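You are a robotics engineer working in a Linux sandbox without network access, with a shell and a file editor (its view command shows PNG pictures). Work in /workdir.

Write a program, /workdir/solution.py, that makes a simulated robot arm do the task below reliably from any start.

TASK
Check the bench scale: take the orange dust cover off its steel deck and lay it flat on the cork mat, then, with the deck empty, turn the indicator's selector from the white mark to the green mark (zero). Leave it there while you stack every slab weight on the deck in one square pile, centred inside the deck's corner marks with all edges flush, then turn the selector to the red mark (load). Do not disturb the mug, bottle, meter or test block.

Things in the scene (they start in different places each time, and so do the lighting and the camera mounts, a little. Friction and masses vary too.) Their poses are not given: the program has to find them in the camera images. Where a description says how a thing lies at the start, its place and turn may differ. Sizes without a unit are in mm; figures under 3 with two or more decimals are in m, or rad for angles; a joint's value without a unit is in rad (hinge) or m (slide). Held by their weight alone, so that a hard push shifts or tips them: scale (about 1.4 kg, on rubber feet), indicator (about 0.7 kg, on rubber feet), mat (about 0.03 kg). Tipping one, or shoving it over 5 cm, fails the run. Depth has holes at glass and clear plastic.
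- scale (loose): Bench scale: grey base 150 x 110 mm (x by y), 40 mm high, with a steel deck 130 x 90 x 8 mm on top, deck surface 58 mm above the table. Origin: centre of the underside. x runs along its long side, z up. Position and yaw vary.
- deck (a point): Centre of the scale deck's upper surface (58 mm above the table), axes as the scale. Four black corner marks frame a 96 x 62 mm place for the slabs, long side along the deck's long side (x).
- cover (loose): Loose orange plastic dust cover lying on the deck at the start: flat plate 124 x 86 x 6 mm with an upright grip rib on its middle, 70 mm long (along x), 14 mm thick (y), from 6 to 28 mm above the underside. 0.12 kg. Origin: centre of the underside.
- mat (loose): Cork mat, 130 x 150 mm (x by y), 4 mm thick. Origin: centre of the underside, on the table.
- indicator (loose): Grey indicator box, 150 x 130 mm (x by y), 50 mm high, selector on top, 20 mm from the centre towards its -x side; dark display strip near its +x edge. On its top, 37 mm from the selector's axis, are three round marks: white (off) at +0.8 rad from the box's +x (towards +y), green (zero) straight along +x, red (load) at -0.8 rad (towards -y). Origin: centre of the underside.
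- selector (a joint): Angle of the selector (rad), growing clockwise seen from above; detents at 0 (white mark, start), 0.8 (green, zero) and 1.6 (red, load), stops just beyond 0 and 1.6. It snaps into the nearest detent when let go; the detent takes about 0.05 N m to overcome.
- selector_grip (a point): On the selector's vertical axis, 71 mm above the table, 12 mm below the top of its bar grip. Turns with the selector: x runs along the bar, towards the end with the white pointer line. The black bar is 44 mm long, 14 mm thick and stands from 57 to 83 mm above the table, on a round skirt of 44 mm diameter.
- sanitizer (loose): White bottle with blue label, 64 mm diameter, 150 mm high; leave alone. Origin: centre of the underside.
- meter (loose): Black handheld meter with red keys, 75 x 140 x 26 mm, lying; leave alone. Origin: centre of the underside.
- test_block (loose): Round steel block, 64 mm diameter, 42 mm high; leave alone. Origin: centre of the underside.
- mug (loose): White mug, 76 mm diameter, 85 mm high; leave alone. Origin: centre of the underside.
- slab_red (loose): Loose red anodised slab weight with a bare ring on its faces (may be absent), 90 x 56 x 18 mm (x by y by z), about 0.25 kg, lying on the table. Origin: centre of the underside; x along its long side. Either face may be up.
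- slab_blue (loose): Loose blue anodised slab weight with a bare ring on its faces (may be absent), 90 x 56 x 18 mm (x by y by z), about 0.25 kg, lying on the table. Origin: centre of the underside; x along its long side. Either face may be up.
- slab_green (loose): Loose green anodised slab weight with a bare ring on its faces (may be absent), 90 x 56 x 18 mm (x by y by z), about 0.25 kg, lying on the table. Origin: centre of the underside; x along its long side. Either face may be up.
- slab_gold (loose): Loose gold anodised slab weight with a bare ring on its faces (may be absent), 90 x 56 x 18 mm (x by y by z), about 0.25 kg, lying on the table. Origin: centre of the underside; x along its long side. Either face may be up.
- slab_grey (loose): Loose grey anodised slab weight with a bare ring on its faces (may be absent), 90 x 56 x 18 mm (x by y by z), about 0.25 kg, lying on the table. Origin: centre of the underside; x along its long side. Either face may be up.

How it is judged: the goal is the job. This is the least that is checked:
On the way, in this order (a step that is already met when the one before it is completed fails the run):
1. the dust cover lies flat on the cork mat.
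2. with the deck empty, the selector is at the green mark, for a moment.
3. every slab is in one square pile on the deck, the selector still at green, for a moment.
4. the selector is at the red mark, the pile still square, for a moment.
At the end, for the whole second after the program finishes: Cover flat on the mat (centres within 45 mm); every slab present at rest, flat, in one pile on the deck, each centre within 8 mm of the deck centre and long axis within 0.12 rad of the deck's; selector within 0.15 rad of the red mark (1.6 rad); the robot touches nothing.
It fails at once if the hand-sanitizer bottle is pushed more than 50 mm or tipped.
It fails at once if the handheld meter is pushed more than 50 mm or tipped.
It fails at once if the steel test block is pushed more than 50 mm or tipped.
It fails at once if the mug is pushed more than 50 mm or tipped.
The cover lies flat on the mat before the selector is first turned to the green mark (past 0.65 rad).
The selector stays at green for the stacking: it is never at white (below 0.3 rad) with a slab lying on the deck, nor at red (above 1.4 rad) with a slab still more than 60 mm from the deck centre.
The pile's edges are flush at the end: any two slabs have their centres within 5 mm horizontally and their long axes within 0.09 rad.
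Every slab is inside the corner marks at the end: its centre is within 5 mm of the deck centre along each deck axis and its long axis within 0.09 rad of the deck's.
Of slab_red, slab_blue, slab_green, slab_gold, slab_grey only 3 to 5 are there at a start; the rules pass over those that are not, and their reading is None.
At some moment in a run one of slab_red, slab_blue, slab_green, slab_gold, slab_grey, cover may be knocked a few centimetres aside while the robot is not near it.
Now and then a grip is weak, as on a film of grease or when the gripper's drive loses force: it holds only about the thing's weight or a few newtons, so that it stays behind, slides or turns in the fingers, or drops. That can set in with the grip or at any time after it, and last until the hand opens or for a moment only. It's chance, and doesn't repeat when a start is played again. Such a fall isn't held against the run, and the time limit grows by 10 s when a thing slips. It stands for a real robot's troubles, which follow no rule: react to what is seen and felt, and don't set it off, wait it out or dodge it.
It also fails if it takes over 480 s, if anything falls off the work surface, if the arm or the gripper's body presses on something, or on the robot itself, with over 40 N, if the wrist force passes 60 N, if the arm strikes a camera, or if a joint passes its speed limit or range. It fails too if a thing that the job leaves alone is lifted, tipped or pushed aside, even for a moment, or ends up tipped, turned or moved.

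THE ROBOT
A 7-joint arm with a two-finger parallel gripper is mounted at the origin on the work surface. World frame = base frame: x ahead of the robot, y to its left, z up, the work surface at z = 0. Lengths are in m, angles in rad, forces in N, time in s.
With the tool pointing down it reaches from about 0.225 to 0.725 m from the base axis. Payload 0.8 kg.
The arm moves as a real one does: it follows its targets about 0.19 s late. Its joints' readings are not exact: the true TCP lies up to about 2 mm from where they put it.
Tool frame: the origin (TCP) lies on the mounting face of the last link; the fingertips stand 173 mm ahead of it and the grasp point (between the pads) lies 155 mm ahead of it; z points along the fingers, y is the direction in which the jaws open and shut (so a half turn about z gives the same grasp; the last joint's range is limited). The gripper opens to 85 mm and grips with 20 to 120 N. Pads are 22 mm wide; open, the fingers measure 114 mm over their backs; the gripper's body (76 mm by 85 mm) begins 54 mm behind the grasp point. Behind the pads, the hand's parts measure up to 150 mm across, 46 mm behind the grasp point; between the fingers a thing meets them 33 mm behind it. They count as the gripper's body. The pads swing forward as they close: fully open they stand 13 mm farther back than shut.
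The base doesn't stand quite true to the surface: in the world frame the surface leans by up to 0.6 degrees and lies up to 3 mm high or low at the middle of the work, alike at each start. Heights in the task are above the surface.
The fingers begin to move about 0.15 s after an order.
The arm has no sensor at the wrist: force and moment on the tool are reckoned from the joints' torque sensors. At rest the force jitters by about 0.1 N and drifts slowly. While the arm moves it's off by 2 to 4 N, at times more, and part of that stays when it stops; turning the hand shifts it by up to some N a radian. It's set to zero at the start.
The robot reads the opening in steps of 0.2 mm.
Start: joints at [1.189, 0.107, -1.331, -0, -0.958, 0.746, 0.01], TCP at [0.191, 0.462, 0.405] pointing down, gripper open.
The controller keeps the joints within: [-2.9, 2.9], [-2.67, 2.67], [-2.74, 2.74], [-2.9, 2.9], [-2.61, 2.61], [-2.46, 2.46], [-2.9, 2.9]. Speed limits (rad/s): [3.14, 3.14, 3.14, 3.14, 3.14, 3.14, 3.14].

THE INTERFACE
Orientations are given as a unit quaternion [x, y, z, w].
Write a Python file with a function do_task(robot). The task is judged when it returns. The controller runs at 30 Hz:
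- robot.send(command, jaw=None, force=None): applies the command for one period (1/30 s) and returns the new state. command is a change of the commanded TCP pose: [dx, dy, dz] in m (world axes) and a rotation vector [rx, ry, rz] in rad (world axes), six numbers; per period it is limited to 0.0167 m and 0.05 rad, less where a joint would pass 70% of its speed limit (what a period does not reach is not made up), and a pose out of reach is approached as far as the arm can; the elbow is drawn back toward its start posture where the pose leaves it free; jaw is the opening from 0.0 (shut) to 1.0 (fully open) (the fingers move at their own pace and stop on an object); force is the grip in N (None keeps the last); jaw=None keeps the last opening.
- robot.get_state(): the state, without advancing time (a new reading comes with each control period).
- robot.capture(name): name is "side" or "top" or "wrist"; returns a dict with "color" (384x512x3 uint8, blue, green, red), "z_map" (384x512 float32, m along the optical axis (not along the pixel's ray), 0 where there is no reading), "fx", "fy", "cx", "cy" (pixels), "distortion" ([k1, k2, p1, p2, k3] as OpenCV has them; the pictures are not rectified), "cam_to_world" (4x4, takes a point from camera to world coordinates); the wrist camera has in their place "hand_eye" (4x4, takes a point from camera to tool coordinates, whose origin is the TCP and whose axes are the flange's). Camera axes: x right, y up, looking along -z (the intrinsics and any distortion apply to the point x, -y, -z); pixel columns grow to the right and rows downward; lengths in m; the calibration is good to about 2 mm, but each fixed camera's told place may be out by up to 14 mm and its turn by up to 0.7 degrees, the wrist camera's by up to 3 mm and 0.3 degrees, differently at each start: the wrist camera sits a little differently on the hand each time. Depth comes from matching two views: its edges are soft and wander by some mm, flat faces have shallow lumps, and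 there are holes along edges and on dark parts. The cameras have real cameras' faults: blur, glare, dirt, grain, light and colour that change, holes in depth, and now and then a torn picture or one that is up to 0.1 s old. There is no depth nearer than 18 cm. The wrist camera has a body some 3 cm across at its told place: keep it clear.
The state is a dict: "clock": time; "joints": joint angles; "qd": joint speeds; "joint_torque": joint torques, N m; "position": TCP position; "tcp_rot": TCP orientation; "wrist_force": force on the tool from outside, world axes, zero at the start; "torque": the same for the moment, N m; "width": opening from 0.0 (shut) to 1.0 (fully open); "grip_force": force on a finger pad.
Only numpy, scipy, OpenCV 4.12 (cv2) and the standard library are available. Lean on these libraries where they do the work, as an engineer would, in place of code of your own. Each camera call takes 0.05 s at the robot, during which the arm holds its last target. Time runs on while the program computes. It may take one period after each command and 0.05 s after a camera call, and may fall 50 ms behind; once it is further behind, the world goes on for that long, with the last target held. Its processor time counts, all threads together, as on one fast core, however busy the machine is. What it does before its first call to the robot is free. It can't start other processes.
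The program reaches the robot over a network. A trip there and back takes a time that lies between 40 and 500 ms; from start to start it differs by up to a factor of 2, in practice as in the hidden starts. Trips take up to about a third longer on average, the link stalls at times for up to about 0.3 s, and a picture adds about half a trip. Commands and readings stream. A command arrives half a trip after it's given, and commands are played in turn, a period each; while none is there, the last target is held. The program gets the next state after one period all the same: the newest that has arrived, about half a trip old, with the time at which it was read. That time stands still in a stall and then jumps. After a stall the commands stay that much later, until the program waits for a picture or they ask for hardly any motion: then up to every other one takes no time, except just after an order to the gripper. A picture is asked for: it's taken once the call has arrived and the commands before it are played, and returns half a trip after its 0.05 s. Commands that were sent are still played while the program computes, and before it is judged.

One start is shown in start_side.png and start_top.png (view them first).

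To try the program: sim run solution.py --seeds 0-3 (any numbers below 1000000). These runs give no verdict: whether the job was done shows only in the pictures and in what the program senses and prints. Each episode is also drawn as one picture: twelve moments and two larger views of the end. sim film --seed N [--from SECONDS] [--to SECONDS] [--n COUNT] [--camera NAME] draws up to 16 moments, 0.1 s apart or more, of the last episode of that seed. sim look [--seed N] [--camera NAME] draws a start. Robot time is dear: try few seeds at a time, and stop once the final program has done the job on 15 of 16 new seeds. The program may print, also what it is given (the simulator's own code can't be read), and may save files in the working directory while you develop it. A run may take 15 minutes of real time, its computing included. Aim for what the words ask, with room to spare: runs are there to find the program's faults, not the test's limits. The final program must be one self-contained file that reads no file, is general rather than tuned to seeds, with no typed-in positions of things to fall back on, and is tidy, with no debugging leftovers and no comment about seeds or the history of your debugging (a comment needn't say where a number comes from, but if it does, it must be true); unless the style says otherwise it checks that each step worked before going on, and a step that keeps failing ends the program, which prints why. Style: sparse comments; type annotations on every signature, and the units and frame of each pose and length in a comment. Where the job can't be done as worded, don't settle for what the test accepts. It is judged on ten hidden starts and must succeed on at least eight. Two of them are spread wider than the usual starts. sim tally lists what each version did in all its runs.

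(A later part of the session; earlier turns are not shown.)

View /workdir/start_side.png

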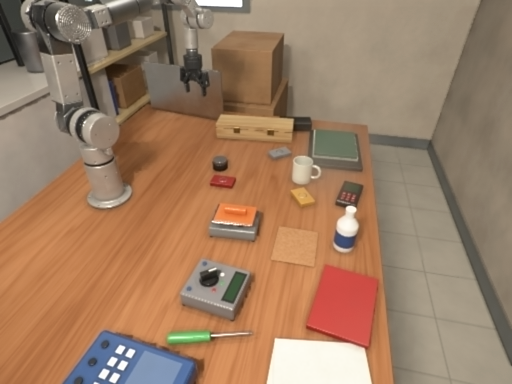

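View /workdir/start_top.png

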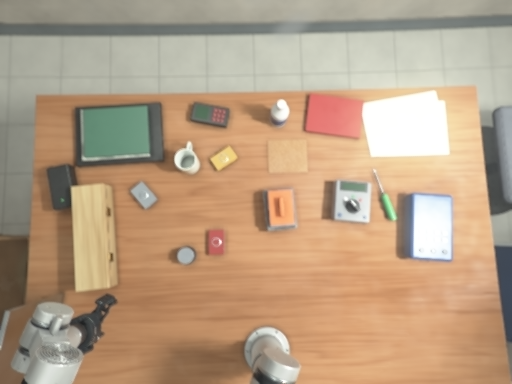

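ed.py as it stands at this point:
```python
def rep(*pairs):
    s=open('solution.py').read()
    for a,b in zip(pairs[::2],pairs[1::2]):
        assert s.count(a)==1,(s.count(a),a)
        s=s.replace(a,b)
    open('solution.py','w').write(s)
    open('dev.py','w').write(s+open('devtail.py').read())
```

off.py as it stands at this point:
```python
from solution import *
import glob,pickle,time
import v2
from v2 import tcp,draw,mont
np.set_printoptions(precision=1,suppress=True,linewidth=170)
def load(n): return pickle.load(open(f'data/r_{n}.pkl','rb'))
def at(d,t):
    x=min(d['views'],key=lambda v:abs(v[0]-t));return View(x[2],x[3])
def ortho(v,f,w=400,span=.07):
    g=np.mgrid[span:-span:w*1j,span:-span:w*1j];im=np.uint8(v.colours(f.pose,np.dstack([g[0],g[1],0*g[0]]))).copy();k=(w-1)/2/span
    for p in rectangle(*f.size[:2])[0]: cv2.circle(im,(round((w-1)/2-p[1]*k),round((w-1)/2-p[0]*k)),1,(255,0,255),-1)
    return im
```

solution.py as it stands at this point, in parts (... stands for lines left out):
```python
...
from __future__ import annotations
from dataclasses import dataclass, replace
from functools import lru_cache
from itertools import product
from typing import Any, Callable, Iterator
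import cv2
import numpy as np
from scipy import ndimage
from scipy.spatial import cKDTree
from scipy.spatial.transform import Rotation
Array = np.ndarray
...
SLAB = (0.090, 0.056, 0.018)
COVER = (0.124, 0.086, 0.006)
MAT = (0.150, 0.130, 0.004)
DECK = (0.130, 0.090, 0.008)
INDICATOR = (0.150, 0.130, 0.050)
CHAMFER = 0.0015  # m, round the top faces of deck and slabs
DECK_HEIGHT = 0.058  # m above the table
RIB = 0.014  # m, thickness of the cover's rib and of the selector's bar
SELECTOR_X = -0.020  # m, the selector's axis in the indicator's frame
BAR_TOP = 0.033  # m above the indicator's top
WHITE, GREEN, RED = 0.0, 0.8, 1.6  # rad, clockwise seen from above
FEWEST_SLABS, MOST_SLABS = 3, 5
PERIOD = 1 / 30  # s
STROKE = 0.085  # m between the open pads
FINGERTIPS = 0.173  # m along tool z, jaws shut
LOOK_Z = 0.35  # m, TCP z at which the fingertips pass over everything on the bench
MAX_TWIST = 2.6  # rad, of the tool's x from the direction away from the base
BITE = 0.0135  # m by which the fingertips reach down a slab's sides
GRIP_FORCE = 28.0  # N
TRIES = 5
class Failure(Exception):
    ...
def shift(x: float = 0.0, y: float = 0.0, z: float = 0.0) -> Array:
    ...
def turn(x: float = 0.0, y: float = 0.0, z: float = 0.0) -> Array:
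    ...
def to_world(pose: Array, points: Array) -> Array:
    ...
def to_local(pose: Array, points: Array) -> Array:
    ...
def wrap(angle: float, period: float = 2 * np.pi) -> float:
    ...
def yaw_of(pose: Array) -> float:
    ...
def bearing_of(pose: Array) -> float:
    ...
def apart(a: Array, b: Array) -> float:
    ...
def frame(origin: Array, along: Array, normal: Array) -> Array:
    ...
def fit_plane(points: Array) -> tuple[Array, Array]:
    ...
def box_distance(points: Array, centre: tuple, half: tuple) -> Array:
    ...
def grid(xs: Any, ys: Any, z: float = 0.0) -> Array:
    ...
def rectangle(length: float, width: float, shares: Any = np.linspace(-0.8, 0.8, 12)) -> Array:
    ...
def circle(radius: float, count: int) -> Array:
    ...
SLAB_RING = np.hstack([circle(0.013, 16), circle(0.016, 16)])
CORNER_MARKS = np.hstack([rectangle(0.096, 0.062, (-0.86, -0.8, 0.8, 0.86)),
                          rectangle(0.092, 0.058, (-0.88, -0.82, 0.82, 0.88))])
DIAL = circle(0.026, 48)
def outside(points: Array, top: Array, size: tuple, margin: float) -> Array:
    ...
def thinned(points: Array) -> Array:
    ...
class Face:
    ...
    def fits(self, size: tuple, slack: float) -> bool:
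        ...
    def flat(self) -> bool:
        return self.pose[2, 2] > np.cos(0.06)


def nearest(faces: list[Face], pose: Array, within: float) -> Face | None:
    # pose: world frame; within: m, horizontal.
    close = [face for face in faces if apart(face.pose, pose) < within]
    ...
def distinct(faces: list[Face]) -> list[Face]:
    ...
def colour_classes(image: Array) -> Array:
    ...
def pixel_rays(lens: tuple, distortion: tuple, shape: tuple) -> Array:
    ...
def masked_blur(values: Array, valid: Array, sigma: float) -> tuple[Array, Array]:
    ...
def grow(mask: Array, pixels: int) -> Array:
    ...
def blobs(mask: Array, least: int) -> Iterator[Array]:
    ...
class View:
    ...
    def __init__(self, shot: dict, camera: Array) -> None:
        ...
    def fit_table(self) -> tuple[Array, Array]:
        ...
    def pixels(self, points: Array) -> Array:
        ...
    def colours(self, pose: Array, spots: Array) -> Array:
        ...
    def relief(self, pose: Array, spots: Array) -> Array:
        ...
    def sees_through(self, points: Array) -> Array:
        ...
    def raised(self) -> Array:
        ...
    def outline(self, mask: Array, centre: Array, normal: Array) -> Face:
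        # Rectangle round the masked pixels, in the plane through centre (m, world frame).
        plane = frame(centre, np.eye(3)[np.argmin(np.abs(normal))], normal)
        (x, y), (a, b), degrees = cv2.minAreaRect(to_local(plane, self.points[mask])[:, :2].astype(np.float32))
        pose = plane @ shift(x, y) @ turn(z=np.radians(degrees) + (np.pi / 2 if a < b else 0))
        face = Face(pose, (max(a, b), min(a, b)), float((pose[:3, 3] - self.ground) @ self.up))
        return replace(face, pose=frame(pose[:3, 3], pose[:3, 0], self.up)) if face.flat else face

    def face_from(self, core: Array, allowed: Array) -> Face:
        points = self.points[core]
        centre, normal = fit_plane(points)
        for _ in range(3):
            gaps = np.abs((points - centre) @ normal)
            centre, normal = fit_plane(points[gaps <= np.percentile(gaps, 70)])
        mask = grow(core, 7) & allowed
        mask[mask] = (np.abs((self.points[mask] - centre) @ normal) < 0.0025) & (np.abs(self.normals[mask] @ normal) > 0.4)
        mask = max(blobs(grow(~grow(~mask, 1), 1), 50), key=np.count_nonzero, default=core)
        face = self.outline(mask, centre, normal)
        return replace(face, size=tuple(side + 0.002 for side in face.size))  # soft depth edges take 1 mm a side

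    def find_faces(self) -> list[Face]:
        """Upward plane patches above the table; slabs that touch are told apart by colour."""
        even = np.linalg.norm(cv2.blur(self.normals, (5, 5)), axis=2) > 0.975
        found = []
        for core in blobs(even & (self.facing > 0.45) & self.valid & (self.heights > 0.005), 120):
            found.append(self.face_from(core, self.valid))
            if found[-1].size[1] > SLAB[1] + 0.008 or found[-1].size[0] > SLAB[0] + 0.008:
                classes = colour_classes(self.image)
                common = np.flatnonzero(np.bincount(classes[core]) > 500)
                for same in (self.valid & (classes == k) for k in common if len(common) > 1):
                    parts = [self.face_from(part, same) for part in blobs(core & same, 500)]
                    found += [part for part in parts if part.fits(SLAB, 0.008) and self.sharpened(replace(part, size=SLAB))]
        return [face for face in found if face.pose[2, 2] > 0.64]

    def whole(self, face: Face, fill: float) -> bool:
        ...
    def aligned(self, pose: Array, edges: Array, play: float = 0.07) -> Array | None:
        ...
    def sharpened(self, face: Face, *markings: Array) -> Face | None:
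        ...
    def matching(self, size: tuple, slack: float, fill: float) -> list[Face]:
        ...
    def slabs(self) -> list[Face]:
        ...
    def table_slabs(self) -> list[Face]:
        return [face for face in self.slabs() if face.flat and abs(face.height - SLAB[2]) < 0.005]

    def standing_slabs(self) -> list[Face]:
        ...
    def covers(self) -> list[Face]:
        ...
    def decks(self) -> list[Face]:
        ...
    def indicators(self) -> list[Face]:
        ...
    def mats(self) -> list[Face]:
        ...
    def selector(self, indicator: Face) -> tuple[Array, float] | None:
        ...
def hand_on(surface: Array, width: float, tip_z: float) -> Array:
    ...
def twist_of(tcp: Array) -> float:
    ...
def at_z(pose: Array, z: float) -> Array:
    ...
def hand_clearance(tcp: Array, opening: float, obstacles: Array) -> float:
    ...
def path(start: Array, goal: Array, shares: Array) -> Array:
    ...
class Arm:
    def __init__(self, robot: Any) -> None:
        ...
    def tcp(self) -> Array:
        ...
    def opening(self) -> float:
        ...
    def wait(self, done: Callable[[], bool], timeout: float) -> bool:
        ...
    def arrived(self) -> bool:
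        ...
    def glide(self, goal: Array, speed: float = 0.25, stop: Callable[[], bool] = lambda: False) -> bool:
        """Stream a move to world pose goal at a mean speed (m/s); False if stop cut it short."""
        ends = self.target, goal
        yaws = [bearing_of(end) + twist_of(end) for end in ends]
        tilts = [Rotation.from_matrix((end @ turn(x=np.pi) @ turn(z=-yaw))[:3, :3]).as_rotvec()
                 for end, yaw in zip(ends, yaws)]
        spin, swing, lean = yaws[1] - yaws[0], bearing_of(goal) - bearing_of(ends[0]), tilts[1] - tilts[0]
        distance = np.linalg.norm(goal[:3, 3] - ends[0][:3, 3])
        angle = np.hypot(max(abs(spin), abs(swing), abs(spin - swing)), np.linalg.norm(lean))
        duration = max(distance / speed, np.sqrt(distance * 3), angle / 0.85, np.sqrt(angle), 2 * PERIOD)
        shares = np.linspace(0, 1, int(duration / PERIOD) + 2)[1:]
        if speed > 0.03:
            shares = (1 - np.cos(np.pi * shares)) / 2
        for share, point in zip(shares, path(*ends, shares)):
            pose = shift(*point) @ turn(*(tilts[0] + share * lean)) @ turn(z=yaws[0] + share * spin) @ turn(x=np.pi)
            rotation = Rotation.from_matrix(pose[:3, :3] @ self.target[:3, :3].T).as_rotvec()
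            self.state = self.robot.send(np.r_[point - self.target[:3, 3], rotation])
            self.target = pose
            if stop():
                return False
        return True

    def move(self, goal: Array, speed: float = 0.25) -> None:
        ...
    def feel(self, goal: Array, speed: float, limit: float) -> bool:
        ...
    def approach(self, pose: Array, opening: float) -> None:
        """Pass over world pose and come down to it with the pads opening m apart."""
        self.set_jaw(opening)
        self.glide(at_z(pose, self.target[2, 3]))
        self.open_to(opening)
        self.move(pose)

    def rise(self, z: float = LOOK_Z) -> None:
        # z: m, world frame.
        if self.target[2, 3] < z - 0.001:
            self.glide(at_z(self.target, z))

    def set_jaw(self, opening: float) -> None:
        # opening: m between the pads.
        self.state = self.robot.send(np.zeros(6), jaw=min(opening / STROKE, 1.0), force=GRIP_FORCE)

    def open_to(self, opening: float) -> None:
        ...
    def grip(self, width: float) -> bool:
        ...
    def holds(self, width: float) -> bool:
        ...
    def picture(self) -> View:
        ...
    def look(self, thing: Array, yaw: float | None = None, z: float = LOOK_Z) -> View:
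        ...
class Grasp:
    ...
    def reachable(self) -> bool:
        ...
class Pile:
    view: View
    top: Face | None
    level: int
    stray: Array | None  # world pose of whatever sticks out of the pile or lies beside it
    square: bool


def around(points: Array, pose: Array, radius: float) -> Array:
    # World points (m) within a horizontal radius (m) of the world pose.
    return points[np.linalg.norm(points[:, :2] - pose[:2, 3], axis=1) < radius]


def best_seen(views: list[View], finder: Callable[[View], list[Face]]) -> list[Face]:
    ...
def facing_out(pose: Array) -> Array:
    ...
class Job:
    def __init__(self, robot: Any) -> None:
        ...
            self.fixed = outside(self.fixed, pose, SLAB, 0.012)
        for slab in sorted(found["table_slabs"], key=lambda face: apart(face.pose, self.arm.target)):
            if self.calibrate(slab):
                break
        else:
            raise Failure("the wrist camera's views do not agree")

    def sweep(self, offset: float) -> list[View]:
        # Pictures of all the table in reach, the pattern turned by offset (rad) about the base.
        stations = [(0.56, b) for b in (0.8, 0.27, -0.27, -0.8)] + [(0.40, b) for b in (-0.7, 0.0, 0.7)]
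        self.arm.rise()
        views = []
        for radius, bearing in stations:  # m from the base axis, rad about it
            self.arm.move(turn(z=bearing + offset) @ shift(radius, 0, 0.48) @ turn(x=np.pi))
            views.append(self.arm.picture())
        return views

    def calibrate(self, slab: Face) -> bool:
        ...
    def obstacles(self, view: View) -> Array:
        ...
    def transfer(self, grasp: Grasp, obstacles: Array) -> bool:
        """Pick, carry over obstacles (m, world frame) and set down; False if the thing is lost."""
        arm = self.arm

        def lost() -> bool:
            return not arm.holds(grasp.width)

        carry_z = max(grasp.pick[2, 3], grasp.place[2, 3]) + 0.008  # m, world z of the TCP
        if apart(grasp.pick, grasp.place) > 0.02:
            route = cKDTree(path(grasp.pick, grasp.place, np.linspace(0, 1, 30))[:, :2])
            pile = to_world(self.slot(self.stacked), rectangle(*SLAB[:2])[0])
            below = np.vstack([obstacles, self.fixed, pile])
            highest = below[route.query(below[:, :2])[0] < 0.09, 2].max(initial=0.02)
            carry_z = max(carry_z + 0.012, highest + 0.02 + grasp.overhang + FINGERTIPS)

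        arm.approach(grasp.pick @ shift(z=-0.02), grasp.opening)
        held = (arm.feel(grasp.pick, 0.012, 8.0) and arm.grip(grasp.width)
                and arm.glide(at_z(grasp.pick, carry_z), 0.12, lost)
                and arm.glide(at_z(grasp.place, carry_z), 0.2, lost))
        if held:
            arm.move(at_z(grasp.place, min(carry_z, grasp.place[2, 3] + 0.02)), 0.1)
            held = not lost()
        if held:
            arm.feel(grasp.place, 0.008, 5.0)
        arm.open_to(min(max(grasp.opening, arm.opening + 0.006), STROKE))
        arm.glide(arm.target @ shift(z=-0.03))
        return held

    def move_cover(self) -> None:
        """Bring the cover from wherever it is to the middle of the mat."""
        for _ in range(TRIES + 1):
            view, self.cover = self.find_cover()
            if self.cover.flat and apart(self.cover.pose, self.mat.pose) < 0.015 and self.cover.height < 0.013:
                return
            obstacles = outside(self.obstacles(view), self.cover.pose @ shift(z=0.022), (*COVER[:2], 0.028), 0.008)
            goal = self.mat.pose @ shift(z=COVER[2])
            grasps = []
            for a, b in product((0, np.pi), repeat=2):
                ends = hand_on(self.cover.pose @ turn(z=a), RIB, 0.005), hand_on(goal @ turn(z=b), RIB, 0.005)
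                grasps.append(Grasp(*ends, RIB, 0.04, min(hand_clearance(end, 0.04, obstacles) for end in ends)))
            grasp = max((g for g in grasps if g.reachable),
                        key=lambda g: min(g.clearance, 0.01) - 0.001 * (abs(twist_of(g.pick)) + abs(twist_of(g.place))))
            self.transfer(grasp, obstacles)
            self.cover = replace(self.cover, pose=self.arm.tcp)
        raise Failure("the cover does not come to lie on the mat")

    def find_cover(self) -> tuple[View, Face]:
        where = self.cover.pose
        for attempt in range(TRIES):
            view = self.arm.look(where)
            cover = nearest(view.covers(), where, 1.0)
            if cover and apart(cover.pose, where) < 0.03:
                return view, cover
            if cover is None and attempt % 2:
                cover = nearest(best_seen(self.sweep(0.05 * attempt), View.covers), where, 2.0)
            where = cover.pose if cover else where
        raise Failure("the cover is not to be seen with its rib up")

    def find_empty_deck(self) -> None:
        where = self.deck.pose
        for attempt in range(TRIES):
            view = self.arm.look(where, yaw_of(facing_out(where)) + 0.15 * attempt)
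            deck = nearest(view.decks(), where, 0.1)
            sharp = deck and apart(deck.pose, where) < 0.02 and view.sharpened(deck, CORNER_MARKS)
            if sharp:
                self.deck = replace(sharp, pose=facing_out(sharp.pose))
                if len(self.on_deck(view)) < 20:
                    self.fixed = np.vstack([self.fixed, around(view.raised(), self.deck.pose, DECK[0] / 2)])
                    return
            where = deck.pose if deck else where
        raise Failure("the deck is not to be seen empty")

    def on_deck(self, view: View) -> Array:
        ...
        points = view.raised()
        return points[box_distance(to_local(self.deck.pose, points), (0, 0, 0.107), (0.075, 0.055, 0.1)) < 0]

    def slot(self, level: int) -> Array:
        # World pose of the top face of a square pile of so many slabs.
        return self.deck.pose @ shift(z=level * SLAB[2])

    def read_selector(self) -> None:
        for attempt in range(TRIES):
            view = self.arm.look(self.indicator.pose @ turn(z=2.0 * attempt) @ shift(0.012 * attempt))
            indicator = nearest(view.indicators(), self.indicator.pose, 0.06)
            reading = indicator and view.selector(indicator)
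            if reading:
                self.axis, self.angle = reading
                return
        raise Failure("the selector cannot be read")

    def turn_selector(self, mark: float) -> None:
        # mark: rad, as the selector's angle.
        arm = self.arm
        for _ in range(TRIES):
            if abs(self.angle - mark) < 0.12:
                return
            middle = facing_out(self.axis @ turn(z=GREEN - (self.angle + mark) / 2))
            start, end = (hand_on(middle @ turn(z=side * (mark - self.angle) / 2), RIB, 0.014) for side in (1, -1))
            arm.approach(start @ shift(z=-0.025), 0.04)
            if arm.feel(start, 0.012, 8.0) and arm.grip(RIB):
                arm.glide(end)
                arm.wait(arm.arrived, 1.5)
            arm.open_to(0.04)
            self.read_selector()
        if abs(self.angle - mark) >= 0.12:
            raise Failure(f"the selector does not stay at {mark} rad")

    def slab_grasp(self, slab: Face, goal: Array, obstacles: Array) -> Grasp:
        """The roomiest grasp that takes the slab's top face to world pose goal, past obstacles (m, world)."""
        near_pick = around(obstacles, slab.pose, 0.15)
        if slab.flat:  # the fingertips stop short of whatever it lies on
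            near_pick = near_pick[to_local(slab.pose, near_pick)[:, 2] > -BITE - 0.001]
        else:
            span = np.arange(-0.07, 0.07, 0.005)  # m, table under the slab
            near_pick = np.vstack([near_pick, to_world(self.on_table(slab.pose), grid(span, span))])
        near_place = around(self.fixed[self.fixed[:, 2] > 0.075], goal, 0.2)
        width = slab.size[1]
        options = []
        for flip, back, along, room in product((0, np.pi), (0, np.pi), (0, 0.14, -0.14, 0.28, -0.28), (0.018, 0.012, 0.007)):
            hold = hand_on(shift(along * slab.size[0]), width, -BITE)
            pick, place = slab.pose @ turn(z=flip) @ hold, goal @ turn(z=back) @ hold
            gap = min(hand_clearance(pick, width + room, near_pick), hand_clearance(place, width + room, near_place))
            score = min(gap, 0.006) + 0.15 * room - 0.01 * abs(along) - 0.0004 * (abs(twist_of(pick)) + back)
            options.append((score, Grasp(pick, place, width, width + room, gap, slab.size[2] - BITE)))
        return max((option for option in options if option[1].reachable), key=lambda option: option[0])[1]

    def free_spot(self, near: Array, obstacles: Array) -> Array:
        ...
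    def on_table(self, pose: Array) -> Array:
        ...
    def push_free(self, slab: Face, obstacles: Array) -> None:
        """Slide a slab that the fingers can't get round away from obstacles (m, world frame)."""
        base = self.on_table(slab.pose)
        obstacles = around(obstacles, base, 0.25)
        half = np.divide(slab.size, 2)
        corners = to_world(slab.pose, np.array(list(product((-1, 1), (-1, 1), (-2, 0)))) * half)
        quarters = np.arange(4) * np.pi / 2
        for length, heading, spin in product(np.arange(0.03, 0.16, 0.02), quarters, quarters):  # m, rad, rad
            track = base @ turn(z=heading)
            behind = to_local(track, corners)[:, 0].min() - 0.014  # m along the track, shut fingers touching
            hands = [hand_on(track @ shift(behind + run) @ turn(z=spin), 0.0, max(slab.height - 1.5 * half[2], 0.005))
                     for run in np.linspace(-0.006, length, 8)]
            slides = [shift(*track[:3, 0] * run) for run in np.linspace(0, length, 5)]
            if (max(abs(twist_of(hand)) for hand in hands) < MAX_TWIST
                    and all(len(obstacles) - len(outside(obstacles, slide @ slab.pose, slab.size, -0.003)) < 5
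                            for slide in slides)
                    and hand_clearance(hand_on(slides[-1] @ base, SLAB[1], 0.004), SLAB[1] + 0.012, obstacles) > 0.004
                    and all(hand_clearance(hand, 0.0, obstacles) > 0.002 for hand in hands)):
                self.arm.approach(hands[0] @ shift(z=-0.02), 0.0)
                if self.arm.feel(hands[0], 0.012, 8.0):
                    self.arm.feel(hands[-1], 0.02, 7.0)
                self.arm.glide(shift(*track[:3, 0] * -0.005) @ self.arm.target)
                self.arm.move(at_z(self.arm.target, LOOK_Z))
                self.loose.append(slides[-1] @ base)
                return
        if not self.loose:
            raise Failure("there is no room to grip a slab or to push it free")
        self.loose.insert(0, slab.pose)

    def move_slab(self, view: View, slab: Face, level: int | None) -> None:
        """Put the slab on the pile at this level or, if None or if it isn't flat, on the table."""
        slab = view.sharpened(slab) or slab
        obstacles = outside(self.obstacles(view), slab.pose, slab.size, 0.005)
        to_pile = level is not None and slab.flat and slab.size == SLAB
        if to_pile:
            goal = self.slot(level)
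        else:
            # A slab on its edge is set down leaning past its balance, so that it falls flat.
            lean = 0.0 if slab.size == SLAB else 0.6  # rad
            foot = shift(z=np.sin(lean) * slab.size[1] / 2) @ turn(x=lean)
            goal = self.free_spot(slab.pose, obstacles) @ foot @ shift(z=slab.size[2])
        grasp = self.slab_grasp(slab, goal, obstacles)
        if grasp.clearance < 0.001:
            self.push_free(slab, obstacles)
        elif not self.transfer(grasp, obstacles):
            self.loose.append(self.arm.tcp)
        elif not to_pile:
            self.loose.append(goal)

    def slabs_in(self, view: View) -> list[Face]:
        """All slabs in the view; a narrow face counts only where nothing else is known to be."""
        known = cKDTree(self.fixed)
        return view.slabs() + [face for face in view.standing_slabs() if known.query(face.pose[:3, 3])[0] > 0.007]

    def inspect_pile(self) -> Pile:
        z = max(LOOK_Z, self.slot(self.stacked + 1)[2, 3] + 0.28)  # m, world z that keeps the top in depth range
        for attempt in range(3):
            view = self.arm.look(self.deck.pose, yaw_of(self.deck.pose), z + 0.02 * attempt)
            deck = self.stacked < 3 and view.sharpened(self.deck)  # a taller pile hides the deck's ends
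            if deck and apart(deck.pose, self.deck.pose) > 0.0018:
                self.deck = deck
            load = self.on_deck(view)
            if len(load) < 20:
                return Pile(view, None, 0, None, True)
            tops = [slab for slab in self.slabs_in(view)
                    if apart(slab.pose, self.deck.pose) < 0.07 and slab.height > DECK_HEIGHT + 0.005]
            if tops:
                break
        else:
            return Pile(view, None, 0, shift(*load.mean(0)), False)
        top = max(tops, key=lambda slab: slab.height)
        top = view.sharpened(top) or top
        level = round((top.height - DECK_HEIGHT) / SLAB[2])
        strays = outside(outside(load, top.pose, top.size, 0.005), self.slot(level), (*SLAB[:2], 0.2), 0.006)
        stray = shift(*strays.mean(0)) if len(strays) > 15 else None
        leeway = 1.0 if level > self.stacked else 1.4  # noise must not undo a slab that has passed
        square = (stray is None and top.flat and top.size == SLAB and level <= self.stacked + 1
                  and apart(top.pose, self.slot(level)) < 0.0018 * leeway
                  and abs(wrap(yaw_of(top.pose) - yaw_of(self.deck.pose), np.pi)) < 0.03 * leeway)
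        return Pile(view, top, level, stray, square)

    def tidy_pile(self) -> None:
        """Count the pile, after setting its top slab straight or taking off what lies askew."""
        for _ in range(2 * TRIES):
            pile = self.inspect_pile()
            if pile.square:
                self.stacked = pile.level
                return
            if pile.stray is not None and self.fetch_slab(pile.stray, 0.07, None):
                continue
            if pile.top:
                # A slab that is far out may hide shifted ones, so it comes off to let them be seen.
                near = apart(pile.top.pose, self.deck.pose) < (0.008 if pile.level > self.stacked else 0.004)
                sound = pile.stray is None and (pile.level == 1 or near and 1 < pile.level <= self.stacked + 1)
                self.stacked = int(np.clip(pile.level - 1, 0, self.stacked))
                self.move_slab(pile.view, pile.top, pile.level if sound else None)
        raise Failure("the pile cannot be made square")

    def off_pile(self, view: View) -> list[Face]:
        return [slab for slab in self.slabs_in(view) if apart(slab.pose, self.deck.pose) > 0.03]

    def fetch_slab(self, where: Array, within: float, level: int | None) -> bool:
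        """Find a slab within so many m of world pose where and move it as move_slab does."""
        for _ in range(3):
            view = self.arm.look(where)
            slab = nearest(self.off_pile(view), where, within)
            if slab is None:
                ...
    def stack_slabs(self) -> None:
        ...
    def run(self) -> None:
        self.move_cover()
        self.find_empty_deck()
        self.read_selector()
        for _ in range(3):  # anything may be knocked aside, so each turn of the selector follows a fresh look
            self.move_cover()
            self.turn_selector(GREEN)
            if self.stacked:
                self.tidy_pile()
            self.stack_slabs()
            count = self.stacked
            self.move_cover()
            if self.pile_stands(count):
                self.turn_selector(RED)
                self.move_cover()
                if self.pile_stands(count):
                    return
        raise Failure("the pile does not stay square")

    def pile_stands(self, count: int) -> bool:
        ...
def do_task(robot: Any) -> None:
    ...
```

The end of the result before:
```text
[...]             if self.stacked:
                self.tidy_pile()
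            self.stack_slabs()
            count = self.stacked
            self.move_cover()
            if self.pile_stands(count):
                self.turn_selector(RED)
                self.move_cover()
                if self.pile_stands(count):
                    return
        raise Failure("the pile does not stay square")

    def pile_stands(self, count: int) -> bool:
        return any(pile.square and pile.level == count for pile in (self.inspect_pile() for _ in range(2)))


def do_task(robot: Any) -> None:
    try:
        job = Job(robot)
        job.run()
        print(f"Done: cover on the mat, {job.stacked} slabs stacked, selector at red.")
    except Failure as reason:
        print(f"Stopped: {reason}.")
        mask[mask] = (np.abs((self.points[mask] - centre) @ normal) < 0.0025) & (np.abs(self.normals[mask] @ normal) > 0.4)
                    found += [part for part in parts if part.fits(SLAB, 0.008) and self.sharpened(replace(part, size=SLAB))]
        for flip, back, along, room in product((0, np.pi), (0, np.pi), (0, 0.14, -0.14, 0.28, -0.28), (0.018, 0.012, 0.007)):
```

```bash
cd /workdir; python3 - <<'E'
from ed import rep
s=open('solution.py').read()
def between(a,b): return s[s.index(a):s.index(b)]
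rep(between('    def move_cover','    def find_cover'),'''    def cover_grasp(self, obstacles: Array) -> Grasp:
        """The roomiest grasp of the rib that takes the cover to the mat, past obstacles (m, world frame)."""
        options = []
        # Half turns in rad; place along the rib and opening in m.
        for flip, back, along, opening in product((0, np.pi), (0, np.pi), (0, 0.022, -0.022), (0.04, 0.026)):
            hold = hand_on(shift(along), RIB, 0.005)
            ends = self.cover.pose @ turn(z=flip) @ hold, self.mat.pose @ shift(z=COVER[2]) @ turn(z=back) @ hold
            gap = min(hand_clearance(end, opening, around(obstacles, end, 0.2)) for end in ends)
            score = min(gap, 0.01) + 0.1 * (opening - abs(along)) - 0.001 * sum(abs(twist_of(end)) for end in ends)
            options.append((score, Grasp(*ends, RIB, opening, gap)))
        return best_reachable(options)

    def move_cover(self) -> None:
        """Bring the cover from wherever it is to the middle of the mat."""
        for _ in range(TRIES + 1):
            view, self.cover = self.find_cover()
            offset = apart(self.cover.pose, self.mat.pose)  # m, horizontal
            if self.cover.flat and offset < 0.015 and self.cover.height < MAT[2] + COVER[2] + 0.003:
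                return
            self.report(f"cover is {offset * 1000:.0f} mm from the mat's centre, moving it")
            obstacles = outside(self.obstacles(view), self.cover.pose @ shift(z=0.022), (*COVER[:2], 0.028), 0.008)
            grasp = self.cover_grasp(obstacles)
            if grasp.clearance < -0.002:
                raise Failure("there is no room for the hand at the cover")
            self.transfer(grasp, obstacles)
            self.cover = replace(self.cover, pose=self.arm.tcp)
        raise Failure("the cover does not come to lie on the mat")

''',
'        return max((option for option in options if option[1].reachable), key=lambda option: option[0])[1]\n','        return best_reachable(options)\n',
'def around(','''def best_reachable(options: list[tuple[float, Grasp]]) -> Grasp:
    return max(options, key=lambda option: (option[1].reachable, option[0]))[1]


def around(''',
'''        for flip, back, along, room in product((0, np.pi), (0, np.pi), (0, 0.14, -0.14, 0.28, -0.28), (0.018, 0.012, 0.007)):
''','''        places, rooms = (0, 0.14, -0.14, 0.28, -0.28), (0.018, 0.012, 0.007)  # share of its length; spare opening, m
        for flip, back, along, room in product((0, np.pi), (0, np.pi), places, rooms):
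''',
'''        mask[mask] = (np.abs((self.points[mask] - centre) @ normal) < 0.0025) & (np.abs(self.normals[mask] @ normal) > 0.4)
''','''        in_plane = np.abs((self.points[mask] - centre) @ normal) < 0.0025  # m
        mask[mask] = in_plane & (np.abs(self.normals[mask] @ normal) > 0.4)
''',
'''for part in parts if part.fits(SLAB, 0.008) and''','''for part in parts
                              if part.fits(SLAB, 0.008) and''',
'    def sweep(','''    def report(self, message: str) -> None:
        print(f"{self.arm.state['clock']:4.0f} s  {message}")

    def sweep(''',
'''            arm.feel(grasp.place, 0.008, 5.0)
''','''            if not arm.feel(grasp.place, 0.008, 5.0):
                self.report("touched down early")
        else:
            self.report("grip missed or lost")
''',
'''                self.axis, self.angle = reading
''','''                self.axis, self.angle = reading
                self.report(f"selector at {self.angle:.2f} rad")
''',
'''        leeway = 1.0''','''        offset = to_local(self.deck.pose, top.pose[:3, 3])[:2]  # m, deck frame
        skew = wrap(yaw_of(top.pose) - yaw_of(self.deck.pose), np.pi)
        self.report(f"slab {level} is off by {np.round(offset * 1000, 1)} mm and {skew:.3f} rad")
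        leeway = 1.0''',
'''                  and apart(top.pose, self.slot(level)) < 0.0018 * leeway
                  and abs(wrap(yaw_of(top.pose) - yaw_of(self.deck.pose), np.pi)) < 0.03 * leeway)''','''                  and np.linalg.norm(offset) < 0.0018 * leeway and abs(skew) < 0.03 * leeway)''',
'''                self.arm.approach(hands[0]''','''                self.report("pushing a slab free")
                self.arm.approach(hands[0]''',
'''            # A slab on its edge''','''            self.report("setting a slab aside")
            # A slab on its edge''',
'nearest(view.decks(), where, 0.1)','nearest(view.decks(), where, 0.3)',
'''    def rise(self, z: float = LOOK_Z) -> None:
        # z: m, world frame.
        if self.target[2, 3] < z - 0.001:
            self.glide(at_z(self.target, z))''','''    def rise(self) -> None:
        if self.target[2, 3] < LOOK_Z - 0.001:
            self.glide(at_z(self.target, LOOK_Z))''',
'        if speed > 0.03:\n','        if speed > 0.03:  # creeping stays at an even pace, to limit the overshoot at a contact\n',
'        where = self.cover.pose\n','        where = self.cover.pose  # world frame\n',
'        where = self.deck.pose\n','        where = self.deck.pose  # world frame\n',
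'            middle = facing_out(','            # World poses of the bar halfway round, and of the TCP before and after the turn.\n            middle = facing_out(',
'        base = self.on_table(slab.pose)\n','        base = self.on_table(slab.pose)  # world frame, as are all poses and points here\n')
E
awk 'length>120' solution.py; python3 -c "import solution"; sim run solution.py --seeds 100-105
```

```text
seed 100: ran (61.12 s, 3.02 s of it while the program computed)
  peaks (forces smoothed over 0.04 s; joint_speed as a share of its limit): {'wrist_N': 2.22, 'joint_speed': 0.31}
  printed:
    Stopped: found only {'covers': 0, 'mats': 1, 'indicators': 1, 'table_slabs': 4}.
seed 101: ran (189.42 s, 4.77 s of it while the program computed)
  peaks (forces smoothed over 0.04 s; joint_speed as a share of its limit): {'wrist_N': 5.83, 'joint_speed': 0.43}
  printed:
      33 s  cover is 217 mm from the mat's centre, moving it
      54 s  selector at -0.02 rad
      68 s  selector at 0.80 rad
      86 s  slab 1 is off by [-0.6  0.6] mm and 0.003 rad
     105 s  slab 2 is off by [-0.4  0.5] mm and -0.001 rad
     124 s  slab 3 is off by [0.5 0.5] mm and 0.010 rad
     146 s  slab 4 is off by [0.5 0.5] mm and 0.002 rad
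     171 s  slab 4 is off by [0.3 0.7] mm and 0.002 rad
     183 s  selector at 1.58 rad
     188 s  slab 4 is off by [0.3 0.6] mm and 0.004 rad
    Done: cover on the mat, 4 slabs stacked, selector at red.
seed 102: ran (198.66 s, 4.93 s of it while the program computed)
  peaks (forces smoothed over 0.04 s; joint_speed as a share of its limit): {'wrist_N': 5.83, 'joint_speed': 0.42}
  printed:
      33 s  cover is 293 mm from the mat's centre, moving it
      55 s  selector at 0.02 rad
      70 s  selector at 0.80 rad
      88 s  slab 1 is off by [0.1 0.4] mm and 0.009 rad
     105 s  slab 2 is off by [-0.5  0.5] mm and 0.011 rad
     115 s  grip missed or lost
     120 s  slab 2 is off by [-0.5  0.6] mm and 0.008 rad
     139 s  slab 3 is off by [-0.   0.6] mm and 0.011 rad
     157 s  slab 4 is off by [-0.3  0.5] mm and 0.001 rad
     175 s  slab 5 is off by [0.1 0.5] mm and 0.001 rad
     180 s  slab 5 is off by [-0.   0.6] mm and -0.001 rad
     192 s  selector at 1.62 rad
     197 s  slab 5 is off by [0.1 0.6] mm and -0.001 rad
    Done: cover on the mat, 5 slabs stacked, selector at red.
seed 103: ran (180.43 s, 5.11 s of it while the program computed)
  peaks (forces smoothed over 0.04 s; joint_speed as a share of its limit): {'wrist_N': 10.54, 'joint_speed': 0.42}
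  printed:
      45 s  cover is 343 mm from the mat's centre, moving it
      67 s  selector at 0.00 rad
      81 s  selector at 0.80 rad
      99 s  slab 1 is off by [0.3 0.3] mm and 0.004 rad
     116 s  touched down early
     120 s  slab 2 is off by [1.3 0.6] mm and 0.003 rad
     137 s  slab 3 is off by [0.2 0.4] mm and 0.004 rad
     162 s  slab 3 is off by [0.2 0.4] mm and 0.001 rad
     174 s  selector at 1.60 rad
     179 s  slab 3 is off by [0.2 0.5] mm and 0.004 rad
    Done: cover on the mat, 3 slabs stacked, selector at red.
seed 104: ran (202.57 s, 5.15 s of it while the program computed)
  peaks (forces smoothed over 0.04 s; joint_speed as a share of its limit): {'wrist_N': 6.02, 'joint_speed': 0.42}
  printed:
      31 s  cover is 327 mm from the mat's centre, moving it
      51 s  selector at 0.02 rad
      65 s  selector at 0.80 rad
      74 s  grip missed or lost
      93 s  slab 1 is off by [0.1 0.5] mm and 0.006 rad
     102 s  grip missed or lost
     107 s  slab 1 is off by [-0.3  0.5] mm and 0.008 rad
     124 s  slab 2 is off by [-0.7  0.4] mm and 0.008 rad
     141 s  slab 3 is off by [-0.5  0.5] mm and 0.004 rad
     160 s  slab 4 is off by [0.2 0.3] mm and -0.006 rad
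     180 s  slab 5 is off by [0.1 0.5] mm and -0.001 rad
     185 s  slab 5 is off by [0.  0.5] mm and -0.003 rad
     196 s  selector at 1.60 rad
     201 s  slab 5 is off by [0.1 0.6] mm and -0.003 rad
    Done: cover on the mat, 5 slabs stacked, selector at red.
seed 105: ran (215.92 s, 5.55 s of it while the program computed)
  peaks (forces smoothed over 0.04 s; joint_speed as a share of its limit): {'wrist_N': 6.14, 'joint_speed': 0.42}
  printed:
      36 s  cover is 197 mm from the mat's centre, moving it
      58 s  selector at 0.02 rad
      75 s  selector at 0.78 rad
      93 s  slab 1 is off by [0.4 0.3] mm and 0.003 rad
     112 s  slab 2 is off by [0.6 0.4] mm and -0.011 rad
     123 s  grip missed or lost
     128 s  slab 2 is off by [0.4 0.4] mm and -0.010 rad
     148 s  slab 3 is off by [-0.2  0.4] mm and 0.004 rad
     170 s  slab 4 is off by [0.1 0.3] mm and 0.007 rad
     197 s  slab 4 is off by [0.1 0.4] mm and 0.011 rad
     209 s  selector at 1.60 rad
     214 s  slab 4 is off by [0.1 0.4] mm and 0.011 rad
    Done: cover on the mat, 4 slabs stacked, selector at red.
seed 100 drawn, picture: /workdir/pics/film_20_100.png
seed 101 drawn, picture: /workdir/pics/film_20_101.png
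seed 102 drawn, picture: /workdir/pics/film_20_102.png
seed 103 drawn, picture: /workdir/pics/film_20_103.png
seed 104 drawn, picture: /workdir/pics/film_20_104.png
seed 105 drawn, picture: /workdir/pics/film_20_105.png
6 run
```

```bash
cd /workdir; (cat dev.py; echo "Job.run=lambda j:None") > dev2.py; sim run dev2.py --seeds 100; sim run dev2.py --seeds 103
```

```text
seed 100: ran (51.89 s, 2.21 s of it while the program computed)
  peaks (forces smoothed over 0.04 s; joint_speed as a share of its limit): {'wrist_N': 2.2, 'joint_speed': 0.42}
  printed:
    20.9 sweep
    39.6 sweep
    49.4 calib True [ 1.4 -0.3  0. ] slabs 4
    Done: cover on the mat, 0 slabs stacked, selector at red.
    data/r_65776.pkl
seed 100 drawn, picture: /workdir/pics/film_21_100.png
1 run
seed 103: ran (42.43 s, 1.84 s of it while the program computed)
  peaks (forces smoothed over 0.04 s; joint_speed as a share of its limit): {'wrist_N': 1.28, 'joint_speed': 0.42}
  printed:
    19.9 sweep
    29.0 calib False [-0.  0.  0.] slabs 3
    40.1 calib True [ 0.6 -1.9  0. ] slabs 3
    Done: cover on the mat, 0 slabs stacked, selector at red.
    data/r_48007.pkl
seed 103 drawn, picture: /workdir/pics/film_22_103.png
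1 run
```

```bash
cd /workdir; cat >> off.py <<'E'
def hm(v,lo,hi):
    im=cv2.applyColorMap(np.uint8(np.clip((v.heights-lo)/(hi-lo),0,1)*255),cv2.COLORMAP_TURBO);im[~v.valid]=0;return im
E
python3 - <<'E'
from off import *
ims=[];d=load(65776)
for k in(1,2,5,6):
    v=View(*d['views'][k][2:]);ims+=[draw(v,[f for f in v.faces if .055<f.height<.07])[:300],hm(v,.04,.09)[:300]]
for x in d['views'][:14]:
    v=View(*x[2:])
    for f in v.faces:
        if .06<f.height<.068 and f.fits(COVER,.04):print(x[0],np.array(f.size)*1e3,v.whole(f,.45),v.relief(f.pose,grid(np.linspace(-0.025, 0.025, 11), [0.0], 0.022))*1e3)
d=load(48007)
for k in(7,8):
    v=View(*d['views'][k][2:]);ims+=[draw(v,v.faces)[:300],hm(v,0,.04)[:300]];print([(s.pose[:2,3]*1e3,v.sharpened(s) is not None) for s in v.slabs()])
mont(ims,4)
E
```

View /workdir/m.png

```text
4.7 [134.9  60.6] False [ 3.2  6.   4.5  5.7  4.   2.3  2.6  1.2  1.2 -0.   0.2]
7.7 [125.   85.5] False [22.1 21.2 21.8 22.5 21.9 20.9 21.6 21.6 21.  20.8  nan]
10.4 [108.7  85.8] False [22.2 22.2 21.9 21.3 21.4 20.9 20.8 21.1 21.5 22.  22.3]
15.5 [138.6 115.8] True [0.5 0.8 1.5 1.8 1.5 1.7 1.7 1.9 1.5 1.5 1.7]
18.2 [151.8 109.7] True [3.9 4.4 7.4 4.5 2.8 2.5 3.1 3.6 2.9 2.4 1.5]
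20.9 [152.  107.9] True [2.3 3.1 3.8 3.  3.1 3.4 6.6 5.4 3.8 3.1 3.1]
26.3 [126.   88.7] False [21.2 20.8 21.2 19.8 19.8 19.4 17.1 15.9 14.4 14.  17.9]
29.1 [153.5 106.3] True [6.3 8.5 6.1 5.1 4.5 7.2 4.3 6.  3.5 1.3 1.4]
34.2 [125.6  87.4] True [21.5 21.6 21.2 21.3 21.6 21.9 21.5 21.6 21.6 21.3 21.5]
36.9 [152.7 110.3] True [1.3 1.3 1.3 1.9 1.6 1.4 1.9 2.6 3.  2.6 3.1]
39.6 [125.3  97.7] True [12.4 12.  10.5  6.5  3.8  6.3  4.9  4.7  5.8  8.3 11.5]
[(array([458.6, 246.4]), True), (array([597. , 212.4]), True)]
[(array([591.3, 211.1]), True), (array([466.6, 206.3]), True)]
```

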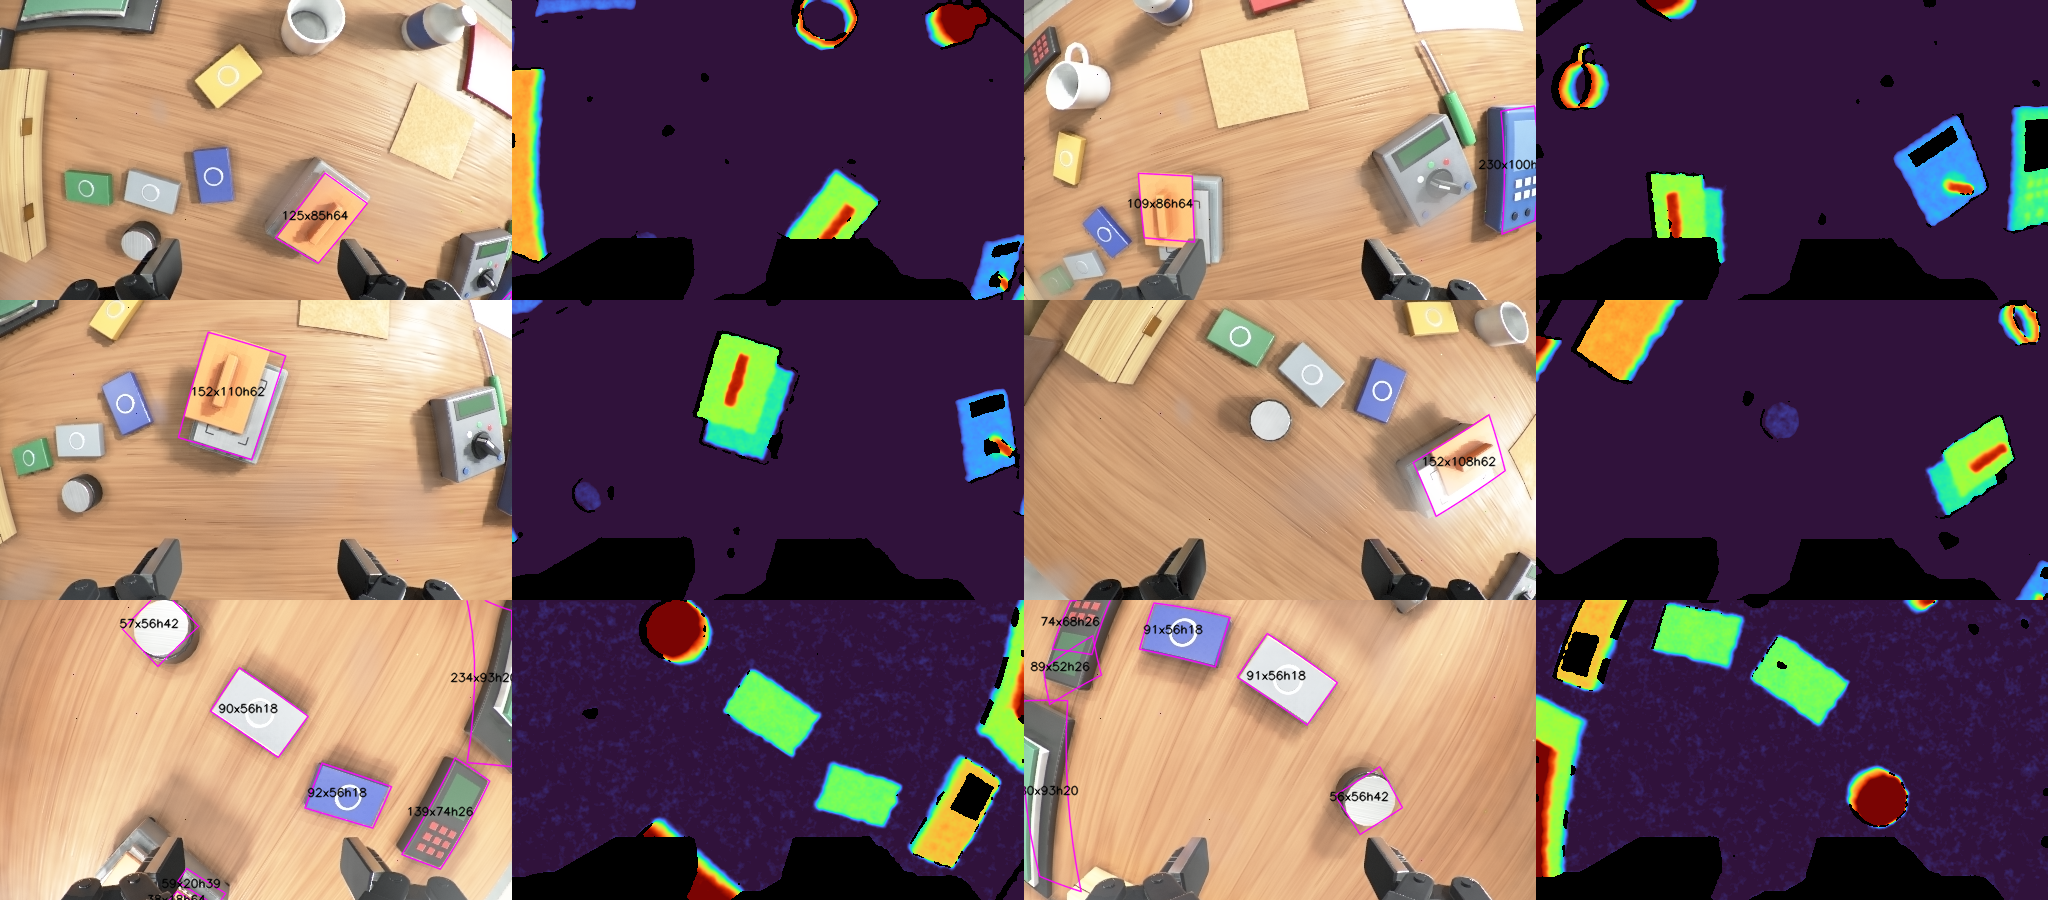

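```bash
cd /workdir; python3 - <<'E'
from ed import rep
s=open('solution.py').read()
def between(a,b): return s[s.index(a):s.index(b)]
rep(between('    def face_from','        mask = grow(core, 7)'),'''    def layers(self, patch: Array) -> Iterator[Array]:
        """The one or two planes of a smooth patch, by RANSAC; soft depth edges hide a low step."""
        random = np.random.default_rng(0)
        for least in (1, 400):  # pixels
            if np.count_nonzero(patch) < least:
                return
            points = self.points[patch]  # m, world frame
            sample = random.choice(points, 600)
            a, b, c = random.choice(points, (3, 150))
            normals = np.cross(b - a, c - a)
            gaps = np.abs(sample @ normals.T - (a * normals).sum(1))
            close = gaps < 0.0008 * np.linalg.norm(normals, axis=1)
            centre, normal = fit_plane(sample[close[:, close.sum(0).argmax()]])
            layer = patch.copy()
            layer[patch] = np.abs((points - centre) @ normal) < 0.0018
            yield layer
            patch = patch & ~grow(layer, 2)

    def face_from(self, core: Array, allowed: Array) -> Face:
        centre, normal = fit_plane(self.points[core])
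''',
'''        for core in blobs(even & (self.facing > 0.45) & self.valid & (self.heights > 0.005), 120):
''','''        patches = blobs(even & (self.facing > 0.45) & self.valid & (self.heights > 0.005), 120)
        for core in (layer for patch in patches for layer in self.layers(patch)):
''',
between('        """All slabs in the view;','    def inspect_pile'),'''        """All slabs in the view; one not flat on the table counts only where nothing else is known to be."""
        known = cKDTree(self.fixed)
        return [face for face in view.slabs() + view.standing_slabs()
                if face.on_table or known.query(face.pose[:3, 3])[0] > 0.007]

''',
'if face.flat and abs(face.height - SLAB[2]) < 0.005]','if face.on_table]',
'''np.cos(0.06)
''','''np.cos(0.06)

    @property
    def on_table(self) -> bool:
        return self.flat and abs(self.height - self.size[2]) < 0.005
''')
E
python3 - <<'E'
from off import *
import warnings;warnings.simplefilter('error')
for f in sorted(glob.glob('data/r_*')):
  with open(f,'rb') as h:d=pickle.load(h)
  t=time.process_time();vs=[View(*x[2:]) for x in d['views']];print(f,round((time.process_time()-t)/len(vs),2))
  for fn in (View.covers,View.mats,View.indicators,View.table_slabs): print('  ',fn.__name__,[len(fn(v)) for v in vs[:7]])
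  for x,v in zip(d['views'],vs):
    k=x[1][1];fn={'find_cover':View.covers,'read_selector':View.indicators,'find_empty_deck':View.decks,'inspect_pile':View.slabs,'fetch_slab':View.slabs,'calibrate':View.slabs}.get(k)
    if fn and not nearest(fn(v),v.camera,.1): print('   miss',x[0],k)
    if k=='read_selector' and not v.selector(v.indicators()[0]): print('   nosel',x[0])
    o=v.standing_slabs()+[s for s in v.slabs() if not s.on_table and ('deck' not in d or apart(s.pose,d['deck'])>.03)]
    if o: print('   odd',x[0],[(f.size,f.pose[:3,3]*1e3) for f in o])
E
```

```text
data/r_20984.pkl 0.17
   covers [0, 0, 1, 0, 1, 1, 1]
   mats [0, 2, 2, 2, 0, 0, 0]
   indicators [0, 0, 1, 1, 1, 1, 0]
   table_slabs [4, 4, 2, 0, 1, 4, 3]
data/r_48007.pkl 0.2
   covers [0, 0, 0, 0, 1, 1, 1]
   mats [0, 1, 2, 2, 0, 0, 0]
   indicators [0, 0, 0, 1, 1, 1, 0]
   table_slabs [3, 3, 2, 1, 1, 2, 3]
data/r_55786.pkl 0.14
   covers [0, 0, 1, 0, 1, 1, 1]
   mats [0, 2, 2, 2, 0, 0, 0]
   indicators [0, 0, 1, 1, 1, 1, 0]
   table_slabs [4, 4, 2, 0, 0, 3, 3]
data/r_65776.pkl 0.15
   covers [0, 0, 0, 0, 1, 1, 1]
   mats [0, 2, 2, 2, 2, 0, 0]
   indicators [0, 0, 1, 1, 0, 1, 0]
   table_slabs [4, 4, 1, 0, 1, 3, 3]
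data/r_6817.pkl 0.17
   covers [0, 0, 0, 0, 1, 1, 1]
   mats [0, 1, 2, 2, 2, 1, 0]
   indicators [0, 0, 1, 1, 0, 0, 0]
   table_slabs [3, 4, 4, 1, 1, 2, 2]
data/r_71113.pkl 0.1
   covers [0, 1, 1, 0, 1, 1, 1]
   mats [0, 2, 2, 2, 0, 0, 0]
   indicators [0, 0, 0, 0, 1, 1, 0]
   table_slabs [2, 2, 2, 0, 0, 2, 2]
data/r_72003.pkl 0.1
   covers [1, 1, 0, 0, 0, 1, 1]
   mats [0, 2, 2, 2, 0, 0, 0]
   indicators [0, 0, 0, 1, 1, 1, 0]
   table_slabs [3, 4, 3, 0, 1, 4, 4]
data/r_77670.pkl 0.13
   covers [0, 0, 0, 0, 1, 1, 1]
   mats [0, 2, 2, 2, 2, 2, 0]
   indicators [0, 0, 1, 1, 0, 0, 0]
   table_slabs [4, 3, 1, 0, 1, 4, 3]
```

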